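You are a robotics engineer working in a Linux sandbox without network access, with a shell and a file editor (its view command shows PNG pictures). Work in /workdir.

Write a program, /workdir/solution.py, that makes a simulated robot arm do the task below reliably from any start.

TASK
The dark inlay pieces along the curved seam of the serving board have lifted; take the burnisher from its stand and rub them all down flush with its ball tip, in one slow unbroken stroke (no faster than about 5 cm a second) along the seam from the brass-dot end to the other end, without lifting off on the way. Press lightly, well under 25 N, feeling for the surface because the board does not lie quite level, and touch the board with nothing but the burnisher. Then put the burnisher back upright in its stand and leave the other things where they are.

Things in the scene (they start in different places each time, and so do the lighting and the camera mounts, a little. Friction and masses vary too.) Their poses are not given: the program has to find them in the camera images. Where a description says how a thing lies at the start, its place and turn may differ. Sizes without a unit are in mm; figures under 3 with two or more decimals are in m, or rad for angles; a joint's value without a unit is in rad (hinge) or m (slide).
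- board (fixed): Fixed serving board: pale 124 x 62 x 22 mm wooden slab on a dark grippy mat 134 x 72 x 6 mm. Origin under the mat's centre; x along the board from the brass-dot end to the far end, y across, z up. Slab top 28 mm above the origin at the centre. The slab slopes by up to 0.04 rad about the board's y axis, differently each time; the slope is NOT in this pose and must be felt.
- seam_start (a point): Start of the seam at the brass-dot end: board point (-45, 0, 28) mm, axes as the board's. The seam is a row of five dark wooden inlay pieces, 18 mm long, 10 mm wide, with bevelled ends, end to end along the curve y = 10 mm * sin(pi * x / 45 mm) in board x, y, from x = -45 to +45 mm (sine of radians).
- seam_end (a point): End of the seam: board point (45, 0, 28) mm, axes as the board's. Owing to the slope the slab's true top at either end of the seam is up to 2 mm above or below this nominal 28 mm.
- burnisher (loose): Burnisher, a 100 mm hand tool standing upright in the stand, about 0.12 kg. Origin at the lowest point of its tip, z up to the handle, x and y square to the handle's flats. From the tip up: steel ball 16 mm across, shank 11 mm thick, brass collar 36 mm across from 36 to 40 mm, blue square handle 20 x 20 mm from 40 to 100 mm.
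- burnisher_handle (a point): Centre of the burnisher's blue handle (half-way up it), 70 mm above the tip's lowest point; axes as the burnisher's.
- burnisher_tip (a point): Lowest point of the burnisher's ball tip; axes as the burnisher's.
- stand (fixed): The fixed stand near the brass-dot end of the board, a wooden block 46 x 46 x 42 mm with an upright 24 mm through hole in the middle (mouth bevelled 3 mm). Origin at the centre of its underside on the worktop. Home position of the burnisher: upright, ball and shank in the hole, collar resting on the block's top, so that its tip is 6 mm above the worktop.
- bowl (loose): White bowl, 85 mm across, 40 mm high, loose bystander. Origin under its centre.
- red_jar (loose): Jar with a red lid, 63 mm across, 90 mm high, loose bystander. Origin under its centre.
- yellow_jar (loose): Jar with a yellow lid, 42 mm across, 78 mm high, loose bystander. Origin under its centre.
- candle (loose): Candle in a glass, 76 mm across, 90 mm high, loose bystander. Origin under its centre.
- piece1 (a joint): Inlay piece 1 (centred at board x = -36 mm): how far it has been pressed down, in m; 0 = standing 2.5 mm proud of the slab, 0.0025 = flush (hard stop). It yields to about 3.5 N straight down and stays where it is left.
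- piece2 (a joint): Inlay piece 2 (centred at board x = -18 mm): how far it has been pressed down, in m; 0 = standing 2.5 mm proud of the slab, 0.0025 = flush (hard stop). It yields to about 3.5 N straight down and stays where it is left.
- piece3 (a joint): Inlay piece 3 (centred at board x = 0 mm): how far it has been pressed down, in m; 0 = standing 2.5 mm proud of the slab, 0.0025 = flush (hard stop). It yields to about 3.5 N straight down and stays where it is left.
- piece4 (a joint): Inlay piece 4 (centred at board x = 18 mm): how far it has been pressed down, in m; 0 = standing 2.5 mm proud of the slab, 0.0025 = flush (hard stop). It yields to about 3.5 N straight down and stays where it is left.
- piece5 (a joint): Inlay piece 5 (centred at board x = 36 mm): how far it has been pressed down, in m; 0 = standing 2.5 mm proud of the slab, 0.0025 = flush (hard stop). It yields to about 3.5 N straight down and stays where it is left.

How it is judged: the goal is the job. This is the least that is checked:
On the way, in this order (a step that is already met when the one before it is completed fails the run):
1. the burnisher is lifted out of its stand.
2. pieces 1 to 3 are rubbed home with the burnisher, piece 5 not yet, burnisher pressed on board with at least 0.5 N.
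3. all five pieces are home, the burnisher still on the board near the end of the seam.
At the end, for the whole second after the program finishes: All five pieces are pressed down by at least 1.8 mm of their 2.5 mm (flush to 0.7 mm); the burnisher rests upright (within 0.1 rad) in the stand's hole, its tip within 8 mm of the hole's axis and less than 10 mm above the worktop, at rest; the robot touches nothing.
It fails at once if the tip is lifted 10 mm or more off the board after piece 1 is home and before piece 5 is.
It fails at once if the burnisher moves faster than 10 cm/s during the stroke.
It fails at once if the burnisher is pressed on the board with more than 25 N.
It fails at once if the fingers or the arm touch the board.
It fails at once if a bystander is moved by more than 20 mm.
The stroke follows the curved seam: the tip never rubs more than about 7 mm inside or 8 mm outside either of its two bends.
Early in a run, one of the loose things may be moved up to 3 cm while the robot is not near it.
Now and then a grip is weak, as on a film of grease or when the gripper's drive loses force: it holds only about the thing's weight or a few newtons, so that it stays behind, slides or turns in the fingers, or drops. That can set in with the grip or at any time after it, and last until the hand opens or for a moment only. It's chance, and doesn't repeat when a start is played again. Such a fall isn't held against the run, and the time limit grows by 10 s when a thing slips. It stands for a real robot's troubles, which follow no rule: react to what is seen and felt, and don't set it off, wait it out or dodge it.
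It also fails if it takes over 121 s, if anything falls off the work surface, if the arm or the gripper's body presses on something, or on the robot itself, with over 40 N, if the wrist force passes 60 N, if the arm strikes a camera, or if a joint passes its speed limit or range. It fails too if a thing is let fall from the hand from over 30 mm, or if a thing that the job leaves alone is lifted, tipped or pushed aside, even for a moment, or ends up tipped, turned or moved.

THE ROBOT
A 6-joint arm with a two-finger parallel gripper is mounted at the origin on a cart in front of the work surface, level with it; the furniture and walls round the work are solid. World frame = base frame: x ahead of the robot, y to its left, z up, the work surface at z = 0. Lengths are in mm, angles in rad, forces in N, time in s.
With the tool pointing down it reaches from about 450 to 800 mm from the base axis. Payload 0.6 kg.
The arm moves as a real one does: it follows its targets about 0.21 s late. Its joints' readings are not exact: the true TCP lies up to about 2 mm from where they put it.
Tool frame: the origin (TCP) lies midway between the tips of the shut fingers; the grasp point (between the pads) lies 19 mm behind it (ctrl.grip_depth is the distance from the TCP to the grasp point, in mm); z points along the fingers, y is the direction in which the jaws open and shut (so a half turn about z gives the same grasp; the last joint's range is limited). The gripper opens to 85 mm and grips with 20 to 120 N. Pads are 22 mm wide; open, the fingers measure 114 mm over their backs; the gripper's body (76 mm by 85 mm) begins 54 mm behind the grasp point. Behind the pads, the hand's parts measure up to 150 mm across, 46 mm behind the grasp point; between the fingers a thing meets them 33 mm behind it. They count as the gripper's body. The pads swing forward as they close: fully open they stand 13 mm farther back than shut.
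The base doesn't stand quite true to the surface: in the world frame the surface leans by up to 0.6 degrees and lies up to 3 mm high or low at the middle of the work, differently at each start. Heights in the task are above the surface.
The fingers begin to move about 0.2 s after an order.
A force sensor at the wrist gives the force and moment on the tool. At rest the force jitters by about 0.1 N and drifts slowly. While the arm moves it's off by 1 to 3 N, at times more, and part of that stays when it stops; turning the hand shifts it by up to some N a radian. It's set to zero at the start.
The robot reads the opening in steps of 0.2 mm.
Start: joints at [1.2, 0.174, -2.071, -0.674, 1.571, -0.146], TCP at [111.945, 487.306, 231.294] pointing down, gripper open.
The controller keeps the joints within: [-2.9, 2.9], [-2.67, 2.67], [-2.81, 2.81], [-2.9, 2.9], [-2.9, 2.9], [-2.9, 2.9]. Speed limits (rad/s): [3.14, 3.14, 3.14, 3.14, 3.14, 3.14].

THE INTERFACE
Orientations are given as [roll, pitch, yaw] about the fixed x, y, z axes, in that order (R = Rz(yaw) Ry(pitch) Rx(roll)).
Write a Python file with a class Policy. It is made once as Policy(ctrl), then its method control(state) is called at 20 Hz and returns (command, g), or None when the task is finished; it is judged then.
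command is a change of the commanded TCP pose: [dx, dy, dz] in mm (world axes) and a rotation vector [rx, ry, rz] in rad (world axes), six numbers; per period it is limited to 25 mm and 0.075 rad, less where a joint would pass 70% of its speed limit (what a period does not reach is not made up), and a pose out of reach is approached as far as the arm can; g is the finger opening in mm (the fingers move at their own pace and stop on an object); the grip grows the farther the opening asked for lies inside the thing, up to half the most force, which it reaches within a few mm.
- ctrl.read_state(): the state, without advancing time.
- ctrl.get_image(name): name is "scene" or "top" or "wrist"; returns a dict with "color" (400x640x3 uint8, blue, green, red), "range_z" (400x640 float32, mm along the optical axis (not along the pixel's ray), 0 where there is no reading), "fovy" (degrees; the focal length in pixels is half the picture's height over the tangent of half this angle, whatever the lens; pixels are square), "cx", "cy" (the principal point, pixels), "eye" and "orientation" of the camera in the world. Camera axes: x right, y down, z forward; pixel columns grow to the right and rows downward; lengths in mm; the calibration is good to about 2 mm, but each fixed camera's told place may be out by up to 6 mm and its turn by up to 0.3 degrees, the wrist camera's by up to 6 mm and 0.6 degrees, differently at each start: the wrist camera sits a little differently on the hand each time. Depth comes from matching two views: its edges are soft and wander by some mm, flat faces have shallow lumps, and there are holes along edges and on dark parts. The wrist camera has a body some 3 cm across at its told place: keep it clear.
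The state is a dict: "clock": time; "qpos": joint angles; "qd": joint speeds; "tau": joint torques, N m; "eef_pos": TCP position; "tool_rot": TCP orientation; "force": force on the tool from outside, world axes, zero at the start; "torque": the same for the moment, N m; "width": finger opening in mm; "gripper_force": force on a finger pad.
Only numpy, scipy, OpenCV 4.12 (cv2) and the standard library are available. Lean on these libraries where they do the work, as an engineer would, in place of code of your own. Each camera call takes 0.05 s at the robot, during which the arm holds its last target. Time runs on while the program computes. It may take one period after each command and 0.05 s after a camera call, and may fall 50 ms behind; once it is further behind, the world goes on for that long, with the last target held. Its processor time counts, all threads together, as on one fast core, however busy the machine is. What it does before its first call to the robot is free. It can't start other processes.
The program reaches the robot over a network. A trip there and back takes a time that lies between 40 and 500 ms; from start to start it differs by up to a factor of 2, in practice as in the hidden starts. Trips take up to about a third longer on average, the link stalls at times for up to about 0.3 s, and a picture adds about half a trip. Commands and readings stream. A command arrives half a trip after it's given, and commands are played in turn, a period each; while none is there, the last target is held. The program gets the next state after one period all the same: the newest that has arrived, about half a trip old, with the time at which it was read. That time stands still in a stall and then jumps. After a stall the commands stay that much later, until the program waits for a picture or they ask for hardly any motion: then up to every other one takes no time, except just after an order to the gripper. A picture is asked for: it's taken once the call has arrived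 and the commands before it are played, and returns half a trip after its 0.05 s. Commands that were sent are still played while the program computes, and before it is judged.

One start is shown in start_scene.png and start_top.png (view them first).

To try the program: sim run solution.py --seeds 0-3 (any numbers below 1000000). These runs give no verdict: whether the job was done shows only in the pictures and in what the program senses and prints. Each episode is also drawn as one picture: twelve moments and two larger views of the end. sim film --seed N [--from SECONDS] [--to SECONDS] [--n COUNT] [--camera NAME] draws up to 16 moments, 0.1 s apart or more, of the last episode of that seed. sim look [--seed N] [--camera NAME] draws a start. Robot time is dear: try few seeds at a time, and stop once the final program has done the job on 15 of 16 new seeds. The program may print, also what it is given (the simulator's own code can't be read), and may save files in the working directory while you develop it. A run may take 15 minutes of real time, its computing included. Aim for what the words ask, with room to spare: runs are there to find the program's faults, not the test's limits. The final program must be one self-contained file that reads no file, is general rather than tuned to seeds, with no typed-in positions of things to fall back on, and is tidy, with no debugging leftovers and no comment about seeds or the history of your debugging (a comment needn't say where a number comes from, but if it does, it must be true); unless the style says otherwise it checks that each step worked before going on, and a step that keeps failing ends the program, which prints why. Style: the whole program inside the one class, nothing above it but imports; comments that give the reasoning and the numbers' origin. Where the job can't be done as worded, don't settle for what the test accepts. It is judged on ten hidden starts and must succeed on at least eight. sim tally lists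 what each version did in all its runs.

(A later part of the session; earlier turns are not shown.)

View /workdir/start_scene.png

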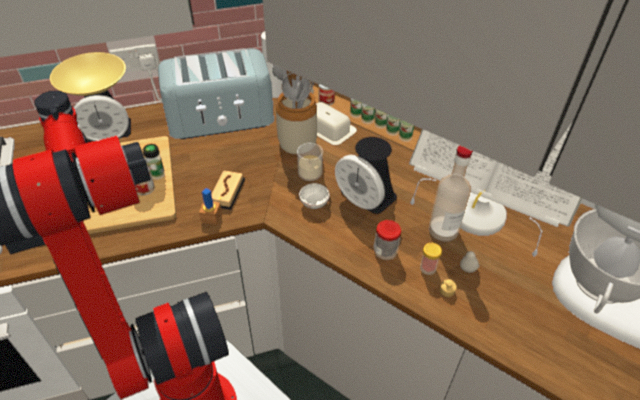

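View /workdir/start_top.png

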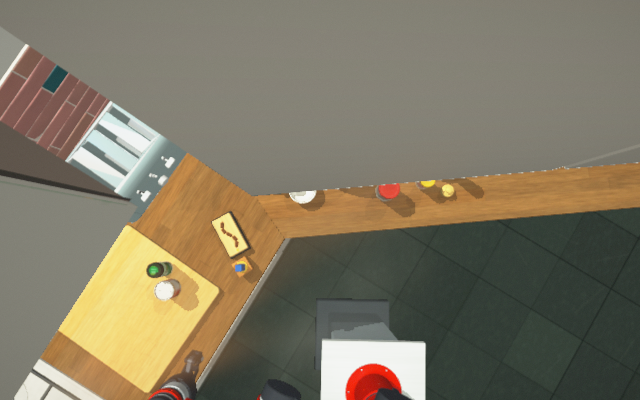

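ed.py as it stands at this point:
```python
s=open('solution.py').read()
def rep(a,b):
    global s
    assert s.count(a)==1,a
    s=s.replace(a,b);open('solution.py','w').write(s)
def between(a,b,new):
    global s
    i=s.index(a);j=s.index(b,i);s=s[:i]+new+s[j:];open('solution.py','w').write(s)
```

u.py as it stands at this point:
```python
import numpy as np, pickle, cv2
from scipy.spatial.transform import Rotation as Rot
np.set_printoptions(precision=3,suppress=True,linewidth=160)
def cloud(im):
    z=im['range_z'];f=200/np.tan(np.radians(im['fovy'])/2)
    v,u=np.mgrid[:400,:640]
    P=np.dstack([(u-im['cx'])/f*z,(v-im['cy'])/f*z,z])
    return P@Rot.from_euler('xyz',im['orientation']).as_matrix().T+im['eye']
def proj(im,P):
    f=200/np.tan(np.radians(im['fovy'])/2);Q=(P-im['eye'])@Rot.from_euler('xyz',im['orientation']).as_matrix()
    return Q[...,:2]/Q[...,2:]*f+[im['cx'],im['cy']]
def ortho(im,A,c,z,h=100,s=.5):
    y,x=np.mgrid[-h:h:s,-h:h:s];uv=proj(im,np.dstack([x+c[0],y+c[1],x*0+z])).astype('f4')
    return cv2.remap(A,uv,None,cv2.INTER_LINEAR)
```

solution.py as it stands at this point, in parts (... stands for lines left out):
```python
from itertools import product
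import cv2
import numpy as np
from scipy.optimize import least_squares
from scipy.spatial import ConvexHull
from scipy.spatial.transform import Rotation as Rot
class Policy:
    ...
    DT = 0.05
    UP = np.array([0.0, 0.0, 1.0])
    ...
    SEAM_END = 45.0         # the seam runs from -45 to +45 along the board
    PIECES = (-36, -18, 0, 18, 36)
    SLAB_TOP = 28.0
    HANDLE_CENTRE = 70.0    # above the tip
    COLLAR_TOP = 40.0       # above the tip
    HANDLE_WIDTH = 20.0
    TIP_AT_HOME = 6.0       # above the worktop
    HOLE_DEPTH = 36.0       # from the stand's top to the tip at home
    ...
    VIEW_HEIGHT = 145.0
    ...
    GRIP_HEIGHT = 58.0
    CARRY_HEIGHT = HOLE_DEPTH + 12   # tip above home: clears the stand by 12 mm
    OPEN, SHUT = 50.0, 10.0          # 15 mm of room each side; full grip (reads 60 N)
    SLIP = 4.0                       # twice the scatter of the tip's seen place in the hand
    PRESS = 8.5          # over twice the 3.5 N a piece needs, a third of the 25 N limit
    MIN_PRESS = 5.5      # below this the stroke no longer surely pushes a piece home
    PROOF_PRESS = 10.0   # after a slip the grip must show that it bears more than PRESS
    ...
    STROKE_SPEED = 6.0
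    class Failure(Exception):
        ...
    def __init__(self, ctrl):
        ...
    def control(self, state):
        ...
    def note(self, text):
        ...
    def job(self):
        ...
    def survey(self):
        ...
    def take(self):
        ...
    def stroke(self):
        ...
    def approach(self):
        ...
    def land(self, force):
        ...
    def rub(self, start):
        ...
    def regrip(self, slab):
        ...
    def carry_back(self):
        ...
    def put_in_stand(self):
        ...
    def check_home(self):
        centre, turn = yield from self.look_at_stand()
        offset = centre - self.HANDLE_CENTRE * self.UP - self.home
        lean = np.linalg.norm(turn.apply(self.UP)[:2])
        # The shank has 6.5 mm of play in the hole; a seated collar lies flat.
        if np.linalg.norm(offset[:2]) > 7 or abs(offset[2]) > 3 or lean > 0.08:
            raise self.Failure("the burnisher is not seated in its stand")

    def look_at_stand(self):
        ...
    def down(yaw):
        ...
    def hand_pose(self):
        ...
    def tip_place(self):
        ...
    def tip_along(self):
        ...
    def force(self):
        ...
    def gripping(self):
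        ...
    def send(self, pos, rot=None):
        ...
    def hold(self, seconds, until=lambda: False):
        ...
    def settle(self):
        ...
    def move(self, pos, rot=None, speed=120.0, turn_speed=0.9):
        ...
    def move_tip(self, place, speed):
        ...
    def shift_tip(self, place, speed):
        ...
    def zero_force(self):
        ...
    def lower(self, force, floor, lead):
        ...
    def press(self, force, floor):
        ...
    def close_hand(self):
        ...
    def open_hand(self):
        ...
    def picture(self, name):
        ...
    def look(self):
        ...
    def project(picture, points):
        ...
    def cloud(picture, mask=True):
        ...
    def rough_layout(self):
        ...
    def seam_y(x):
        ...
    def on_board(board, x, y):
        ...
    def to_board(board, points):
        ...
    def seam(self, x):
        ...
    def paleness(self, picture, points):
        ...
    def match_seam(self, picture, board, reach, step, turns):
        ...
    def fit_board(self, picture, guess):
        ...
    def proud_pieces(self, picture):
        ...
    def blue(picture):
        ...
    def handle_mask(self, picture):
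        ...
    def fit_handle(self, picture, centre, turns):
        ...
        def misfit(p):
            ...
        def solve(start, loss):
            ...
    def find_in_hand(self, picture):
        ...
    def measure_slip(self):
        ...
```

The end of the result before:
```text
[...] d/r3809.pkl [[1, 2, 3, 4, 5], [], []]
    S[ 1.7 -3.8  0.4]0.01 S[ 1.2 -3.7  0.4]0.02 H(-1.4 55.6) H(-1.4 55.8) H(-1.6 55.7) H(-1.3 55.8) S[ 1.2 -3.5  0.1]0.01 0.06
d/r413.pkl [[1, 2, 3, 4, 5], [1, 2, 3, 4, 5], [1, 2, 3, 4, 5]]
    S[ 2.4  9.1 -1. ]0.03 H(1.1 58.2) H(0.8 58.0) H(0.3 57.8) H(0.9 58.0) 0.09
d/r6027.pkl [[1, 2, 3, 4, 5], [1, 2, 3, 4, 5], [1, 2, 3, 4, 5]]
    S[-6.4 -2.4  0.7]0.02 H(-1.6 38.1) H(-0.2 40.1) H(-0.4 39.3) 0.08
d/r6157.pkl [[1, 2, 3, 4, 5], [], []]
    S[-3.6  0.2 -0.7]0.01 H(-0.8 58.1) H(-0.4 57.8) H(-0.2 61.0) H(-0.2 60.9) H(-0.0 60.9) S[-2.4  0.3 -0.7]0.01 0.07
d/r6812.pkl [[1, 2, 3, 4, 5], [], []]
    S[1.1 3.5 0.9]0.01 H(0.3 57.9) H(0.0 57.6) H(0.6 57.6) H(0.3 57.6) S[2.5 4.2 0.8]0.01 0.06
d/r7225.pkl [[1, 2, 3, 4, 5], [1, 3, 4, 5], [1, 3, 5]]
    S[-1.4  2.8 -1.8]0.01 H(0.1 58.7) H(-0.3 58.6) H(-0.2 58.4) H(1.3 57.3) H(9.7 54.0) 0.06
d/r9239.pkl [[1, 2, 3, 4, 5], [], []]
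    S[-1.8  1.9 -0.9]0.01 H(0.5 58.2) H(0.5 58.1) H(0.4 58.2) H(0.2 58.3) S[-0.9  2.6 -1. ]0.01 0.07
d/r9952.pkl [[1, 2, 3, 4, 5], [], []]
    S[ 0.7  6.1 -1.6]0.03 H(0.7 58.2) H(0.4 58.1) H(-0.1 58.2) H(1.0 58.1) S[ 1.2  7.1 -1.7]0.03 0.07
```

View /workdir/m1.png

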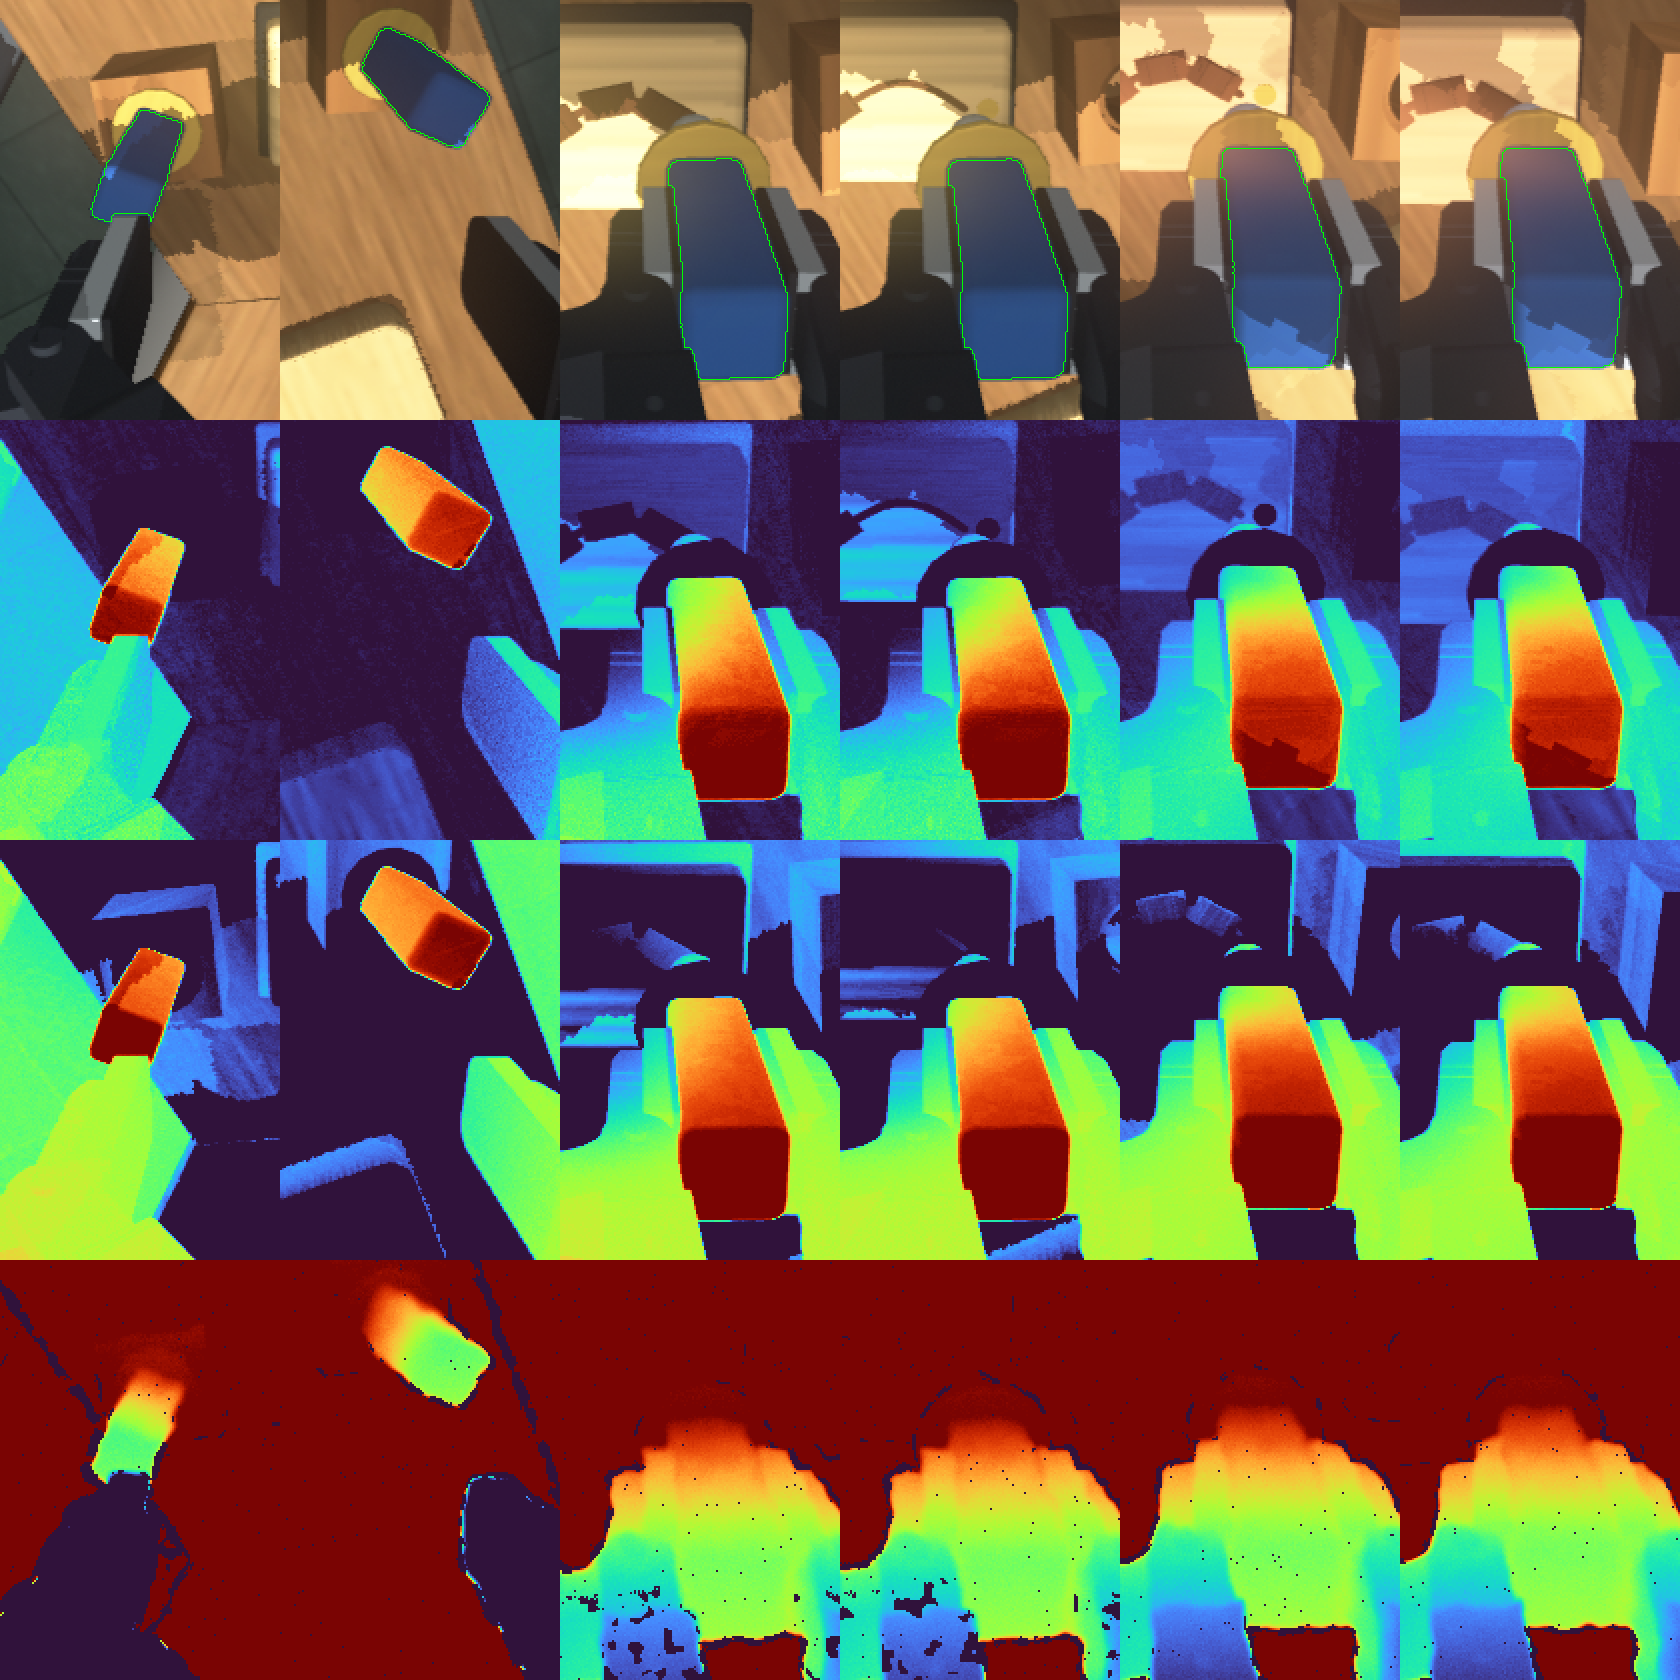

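```bash
cd /workdir; python3 - <<'E'
from ed import *
rep("# The shank has 6.5 mm of play in the hole; a seated collar lies flat.","# The ball has 4 mm of play in the hole and a seated collar lies flat; the rest of\n        # each limit is for the camera's errors.")
E
sim run solution.py --seeds 200-207
```

```text
seed 200: ran (82.86 s, 0.66 s of it while the program computed)
  peaks (forces smoothed over 0.04 s; joint_speed as a share of its limit): {'wrist_N': 10.06, 'joint_speed': 0.41}
  printed:
    81.2 s: all five pieces are flush and the burnisher is upright in its stand.
seed 201: ran (76.63 s, 0.6 s of it while the program computed)
  peaks (forces smoothed over 0.04 s; joint_speed as a share of its limit): {'wrist_N': 10.09, 'joint_speed': 0.41}
  printed:
    75.0 s: all five pieces are flush and the burnisher is upright in its stand.
seed 202: ran (79.34 s, 0.67 s of it while the program computed)
  peaks (forces smoothed over 0.04 s; joint_speed as a share of its limit): {'wrist_N': 10.53, 'joint_speed': 0.41}
  printed:
    Stopped at 76.9 s: pieces [1] still stand proud after the stroke.
seed 203: ran (83.47 s, 0.73 s of it while the program computed)
  peaks (forces smoothed over 0.04 s; joint_speed as a share of its limit): {'wrist_N': 10.77, 'joint_speed': 0.41}
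  printed:
    81.9 s: all five pieces are flush and the burnisher is upright in its stand.
seed 204: ran (84.6 s, 0.57 s of it while the program computed)
  peaks (forces smoothed over 0.04 s; joint_speed as a share of its limit): {'wrist_N': 10.97, 'joint_speed': 0.41}
  printed:
    83.0 s: all five pieces are flush and the burnisher is upright in its stand.
seed 205: ran (75.46 s, 0.67 s of it while the program computed)
  peaks (forces smoothed over 0.04 s; joint_speed as a share of its limit): {'wrist_N': 10.05, 'joint_speed': 0.41}
  printed:
    73.9 s: all five pieces are flush and the burnisher is upright in its stand.
seed 206: ran (80.15 s, 0.62 s of it while the program computed)
  peaks (forces smoothed over 0.04 s; joint_speed as a share of its limit): {'wrist_N': 9.82, 'joint_speed': 0.41}
  printed:
    78.6 s: all five pieces are flush and the burnisher is upright in its stand.
seed 207: ran (79.57 s, 0.61 s of it while the program computed)
  peaks (forces smoothed over 0.04 s; joint_speed as a share of its limit): {'wrist_N': 9.57, 'joint_speed': 0.41}
  printed:
    Stopped at 77.1 s: pieces [1] still stand proud after the stroke.
seed 200 drawn, picture: /workdir/pics/film_43_200.png
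seed 201 drawn, picture: /workdir/pics/film_43_201.png
seed 202 drawn, picture: /workdir/pics/film_43_202.png
seed 203 drawn, picture: /workdir/pics/film_43_203.png
seed 204 drawn, picture: /workdir/pics/film_43_204.png
seed 205 drawn, picture: /workdir/pics/film_43_205.png
seed 206 drawn, picture: /workdir/pics/film_43_206.png
seed 207 drawn, picture: /workdir/pics/film_43_207.png
8 run
```

```bash
cd /workdir; cat > ends.py <<'E'
import sys,cv2,numpy as np
T=[cv2.putText(cv2.imread(f)[780:1020,20:440].copy(),f[-7:-4],(5,20),0,.7,(0,255,0),2) for f in sys.argv[1:]]
T+=[T[0]*0]*(-len(T)%4)
cv2.imwrite('m1.png',np.vstack([np.hstack(T[i:i+4]) for i in range(0,len(T),4)]))
E
python3 ends.py pics/film_43_*.png; sim film --seed 202 --from 62 --to 68 --n 6 --camera wrist; cp $(ls -t pics/part*|head -1) m2.png
```

View /workdir/m1.png

View /workdir/m2.png

```text
picture: /workdir/pics/part_2_202.png
```

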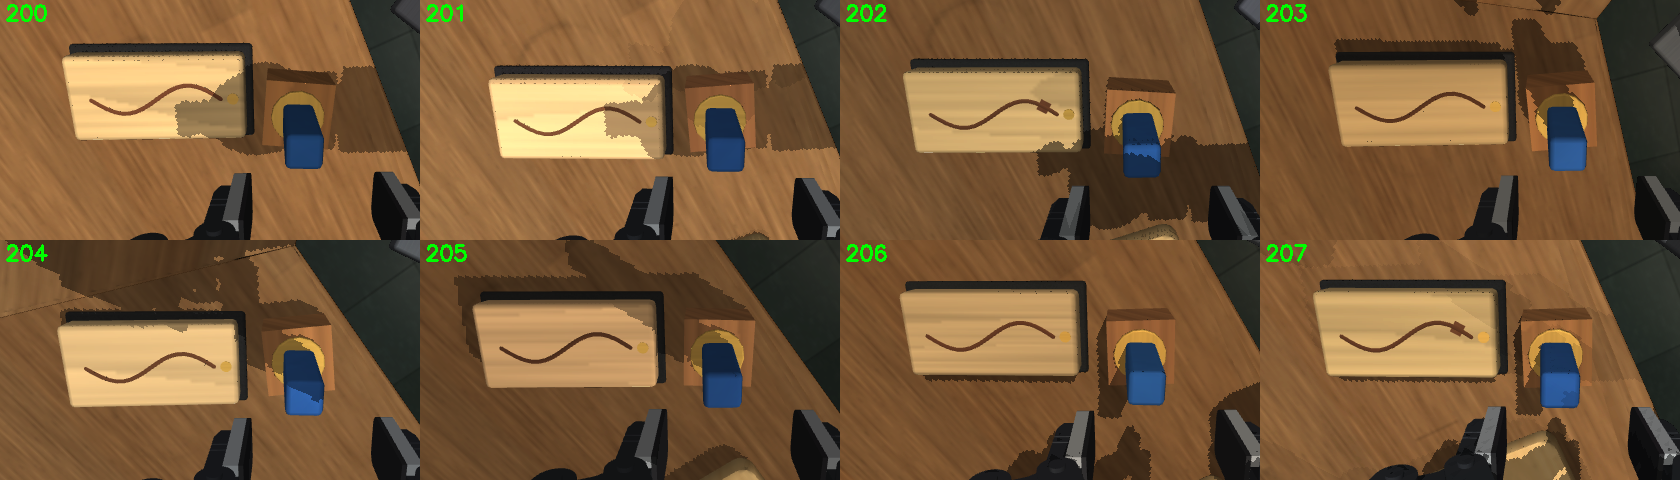

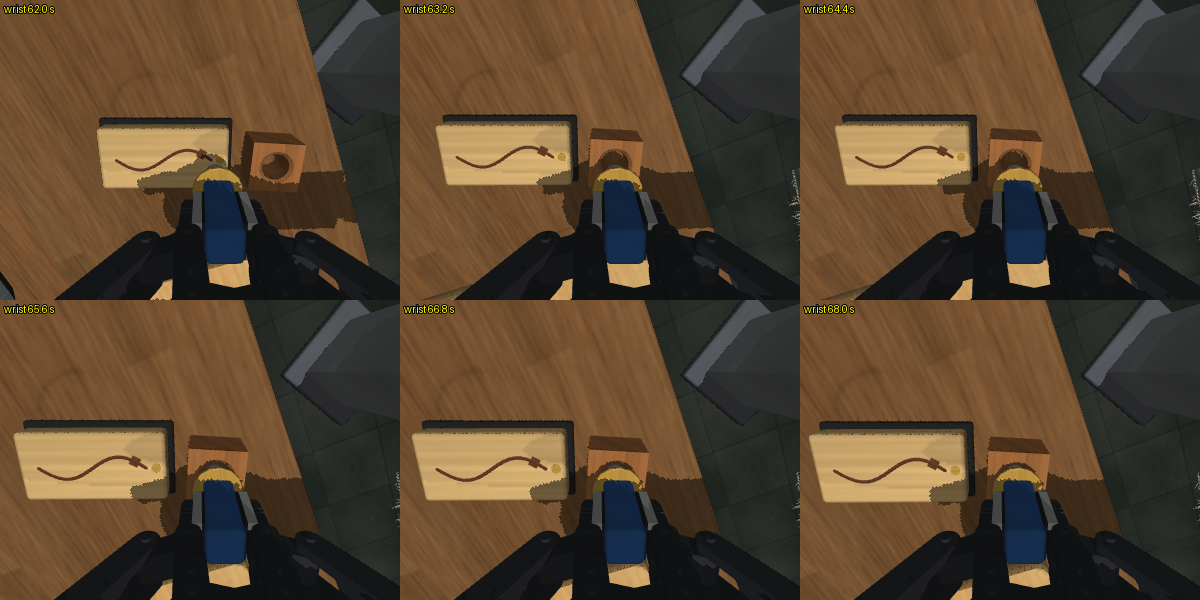

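```bash
cd /workdir; sed -i "s/, 'tone %.2f' % s.inlay_tone//" harness.txt; (cat solution.py harness.txt; echo STOP=65) > dbg.py; sim run dbg.py --seeds 202; cat > t6.py <<'E'
from u import *
import glob,solution,sys
class C:
    def get_image(s,n): return s.im
    def read_state(s): return s.st
L,I=pickle.load(open(sys.argv[1],'rb'))
c=C();p=solution.Policy(c)
def pic(i):
    n,c.st,c.im,pos,rv,p.mount_error=I[i];p.rot=None if rv is None else Rot.from_rotvec(rv);return p.picture(n)
pic(0);h,b=p.rough_layout();v=[pic(1),pic(2)];a,b=(p.fit_board(k,b) for k in v);p.board=(a+b)/2;print(a,b)
for i in range(3,7):
    try: q=p.fit_board(pic(i),p.board);print(p.to_board(p.board,q[:3]),q[3:]-p.board[3:])
    except Exception as e: print(e)
print(p.proud_pieces(pic(-1)))
for st,pos,rv,g in L[::6]:
    t=p.to_board(p.board,st['eef_pos']+Rot.from_euler('xyz',st['tool_rot']).apply([0,0,58]))
    if t[2]-p.board[4]*t[0]<2.5 and t[0]>-60: print('%.1f x %.1f dy %.1f dz %.2f'%(st['clock'],t[0],t[1]-p.seam_y(t[0]),t[2]-p.board[4]*t[0]),Rot.from_euler('z',-p.board[3]).apply(st['force']-I[6][1]['force']).round(1))
cv2.imwrite('m1.png',np.hstack([cv2.resize(I[i][2]['color'][140:300,180:440],None,fx=3.5,fy=3.5) for i in (6,7)]))
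E
python3 t6.py $(ls -t d/r*.pkl|head -1)
```

View /workdir/m1.png

```text
seed 202: ran (66.81 s, 0.57 s of it while the program computed)
  peaks (forces smoothed over 0.04 s; joint_speed as a share of its limit): {'wrist_N': 10.38, 'joint_speed': 0.41}
  printed:
       board [470.91  469.753  26.536   0.646   0.019] home [-99.119   3.489 -22.   ] mount [-4.442 -2.362 -0.   ]
       stand [-3.004 -2.145 -0.235] [-0.006 -0.005]
       hand 18.6 [ 0.     0.    58.194] [0. 0.] moved 0.2
       hand 21.1 [ 0.     0.    58.061] [0. 0.] moved 0.1
       hand 35.5 [ 0.     0.    58.032] [0. 0.] moved 0.0
       rub F [ 6.614  8.392 10.621] depth -1.26 -1.30
       hand 61.3 [ 0.     0.    58.138] [0. 0.] moved 0.1
       hand 64.2 [ 0.     0.    58.092] [0. 0.] moved 0.0
    saved d/r7188.pkl
seed 202 drawn, picture: /workdir/pics/film_44_202.png
1 run
[471.822 464.805  26.746   0.646   0.024] [469.999 474.701  26.326   0.646   0.014]
[ 0.     0.    -0.365] [-0.009  0.015]
[ 0.    0.   -0.35] [-0.009  0.015]
[ 0.     0.    -0.236] [-0.009  0.012]
[ 0.5    0.004 -0.234] [-0.009  0.014]
[]
37.6 x -44.9 dy -0.1 dz 2.22 [ 0.1 -0.3 -0.3]
37.7 x -45.0 dy -0.1 dz 1.91 [ 0.  -0.2 -0.2]
38.2 x -44.9 dy -0.1 dz 1.45 [ 0.  -0.2 -0.4]
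38.5 x -44.9 dy -0.1 dz 0.99 [ 0.1  0.1 -0.5]
38.7 x -44.9 dy -0.1 dz 0.89 [-0.1 -0.2 -0.3]
39.0 x -44.8 dy -0.0 dz 0.35 [-0.7 -0.4  1. ]
39.3 x -44.7 dy 0.1 dz 0.27 [-1.8 -0.2  2.1]
39.6 x -44.7 dy 0.2 dz 0.03 [-1.8  0.2  3.6]
39.9 x -44.5 dy 0.4 dz -0.12 [-2.9  0.1  5.9]
40.2 x -44.4 dy 0.5 dz -0.14 [-3.1 -0.2  6.6]
40.5 x -44.3 dy 0.6 dz -0.17 [-3.2  0.   7.3]
40.9 x -44.1 dy 0.7 dz -0.19 [-3.7  0.2  7.9]
41.1 x -44.1 dy 0.8 dz -0.19 [-3.6  0.1  8.2]
41.4 x -43.2 dy 1.2 dz -0.22 [-3.7  1.2  8.7]
41.8 x -41.2 dy 1.5 dz -0.18 [-2.3  0.9  7.5]
42.0 x -39.4 dy 1.2 dz -0.17 [-1.8  0.9  6.7]
42.4 x -37.6 dy 1.0 dz -0.17 [-1.5  1.1  6.9]
42.6 x -36.1 dy 1.0 dz -0.18 [-1.4  0.4  6.5]
42.9 x -34.8 dy 0.9 dz -0.19 [-1.5  0.9  6.5]
43.3 x -32.5 dy 0.8 dz -0.21 [-1.5  0.4  6.6]
43.5 x -30.8 dy 0.6 dz -0.28 [-1.6  0.4  6.7]
43.8 x -29.2 dy 0.6 dz -0.32 [-3.5  0.8  8.9]
44.1 x -27.8 dy 0.4 dz -0.32 [-4.4  0.1  9. ]
44.4 x -25.8 dy 0.2 dz -0.31 [-3.9 -0.2  8.5]
44.8 x -23.6 dy -0.0 dz -0.30 [-2.8 -0.2  8. ]
45.0 x -21.7 dy -0.2 dz -0.27 [-2.2 -0.2  7.7]
45.2 x -20.7 dy -0.3 dz -0.26 [-2.3 -0.2  7.6]
45.5 x -18.7 dy -0.6 dz -0.27 [-2.1 -0.3  7.8]
46.0 x -16.2 dy -1.2 dz -0.28 [-2.2 -0.6  7.6]
46.2 x -14.4 dy -1.7 dz -0.28 [-1.9 -0.3  8. ]
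46.6 x -12.4 dy -2.1 dz -0.32 [-2.  -0.6  7.4]
46.9 x -10.7 dy -2.4 dz -0.40 [-2.4 -1.   7.5]
47.1 x -9.2 dy -2.6 dz -0.40 [-1.4 -1.2  7.4]
47.4 x -7.4 dy -3.0 dz -0.38 [-4.  -1.7  9. ]
47.8 x -5.4 dy -3.6 dz -0.36 [-3.7 -2.1  9.1]
48.0 x -3.7 dy -3.8 dz -0.35 [-2.7 -2.3  8.6]
48.3 x -1.7 dy -3.7 dz -0.32 [-2.1 -1.8  7.7]
48.6 x 0.1 dy -3.5 dz -0.30 [-1.7 -1.5  7.8]
48.9 x 1.9 dy -3.4 dz -0.30 [-1.9 -1.3  7.7]
49.2 x 3.7 dy -3.3 dz -0.30 [-1.5 -1.7  7.7]
49.6 x 5.7 dy -3.2 dz -0.33 [-1.4 -1.5  7.6]
49.8 x 7.1 dy -3.1 dz -0.39 [-1.6 -1.2  7.6]
50.2 x 8.9 dy -3.4 dz -0.41 [-4. -2. 10.]
50.5 x 10.8 dy -3.7 dz -0.39 [-3.9 -2.5  9.7]
50.8 x 12.9 dy -3.5 dz -0.36 [-2.9 -2.1  9.2]
51.0 x 14.4 dy -3.2 dz -0.36 [-2.4 -2.1  8.4]
51.3 x 16.3 dy -2.8 dz -0.33 [-1.9 -1.7  8.7]
51.7 x 18.3 dy -2.5 dz -0.32 [-1.9 -1.2  8.5]
51.9 x 19.4 dy -2.3 dz -0.33 [-1.8 -0.8  8. ]
52.2 x 21.2 dy -2.0 dz -0.34 [-1.5 -0.8  8.7]
52.6 x 23.6 dy -1.6 dz -0.38 [-1.8  0.1  8.5]
52.9 x 25.0 dy -1.2 dz -0.41 [-4.2  0.1 10.1]
53.2 x 26.8 dy -0.5 dz -0.43 [-4.3  0.4 10.3]
53.4 x 28.2 dy -0.1 dz -0.43 [-4.1  0.4  9.8]
53.8 x 30.3 dy 0.6 dz -0.42 [-2.9  0.4  9.2]
54.0 x 32.1 dy 0.8 dz -0.39 [-2.4  0.7  9. ]
54.4 x 34.0 dy 0.9 dz -0.37 [-2.3  0.7  8.4]
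54.6 x 35.5 dy 0.9 dz -0.37 [-2.2  0.7  8.9]
55.0 x 37.6 dy 1.0 dz -0.38 [-2.1  0.8  8.6]
55.2 x 39.2 dy 1.1 dz -0.39 [-2.2  1.3  8.6]
55.5 x 41.0 dy 1.1 dz -0.46 [-1.6  1.1  7.9]
55.7 x 42.1 dy 1.1 dz -0.51 [-1.6  1.2  8.1]
56.1 x 44.6 dy 1.2 dz -0.53 [-1.6  1.   8.3]
56.4 x 45.8 dy 1.2 dz -0.54 [-2.1  1.   8.2]
56.7 x 45.9 dy 1.2 dz -0.54 [-1.9  0.9  8.5]
57.0 x 45.9 dy 1.3 dz -0.54 [-2.   1.2  8.4]
57.4 x 45.8 dy 1.2 dz -0.53 [-0.7  1.   7.6]
57.7 x 42.3 dy -2.4 dz 0.64 [-0.4  0.  -1.1]
```

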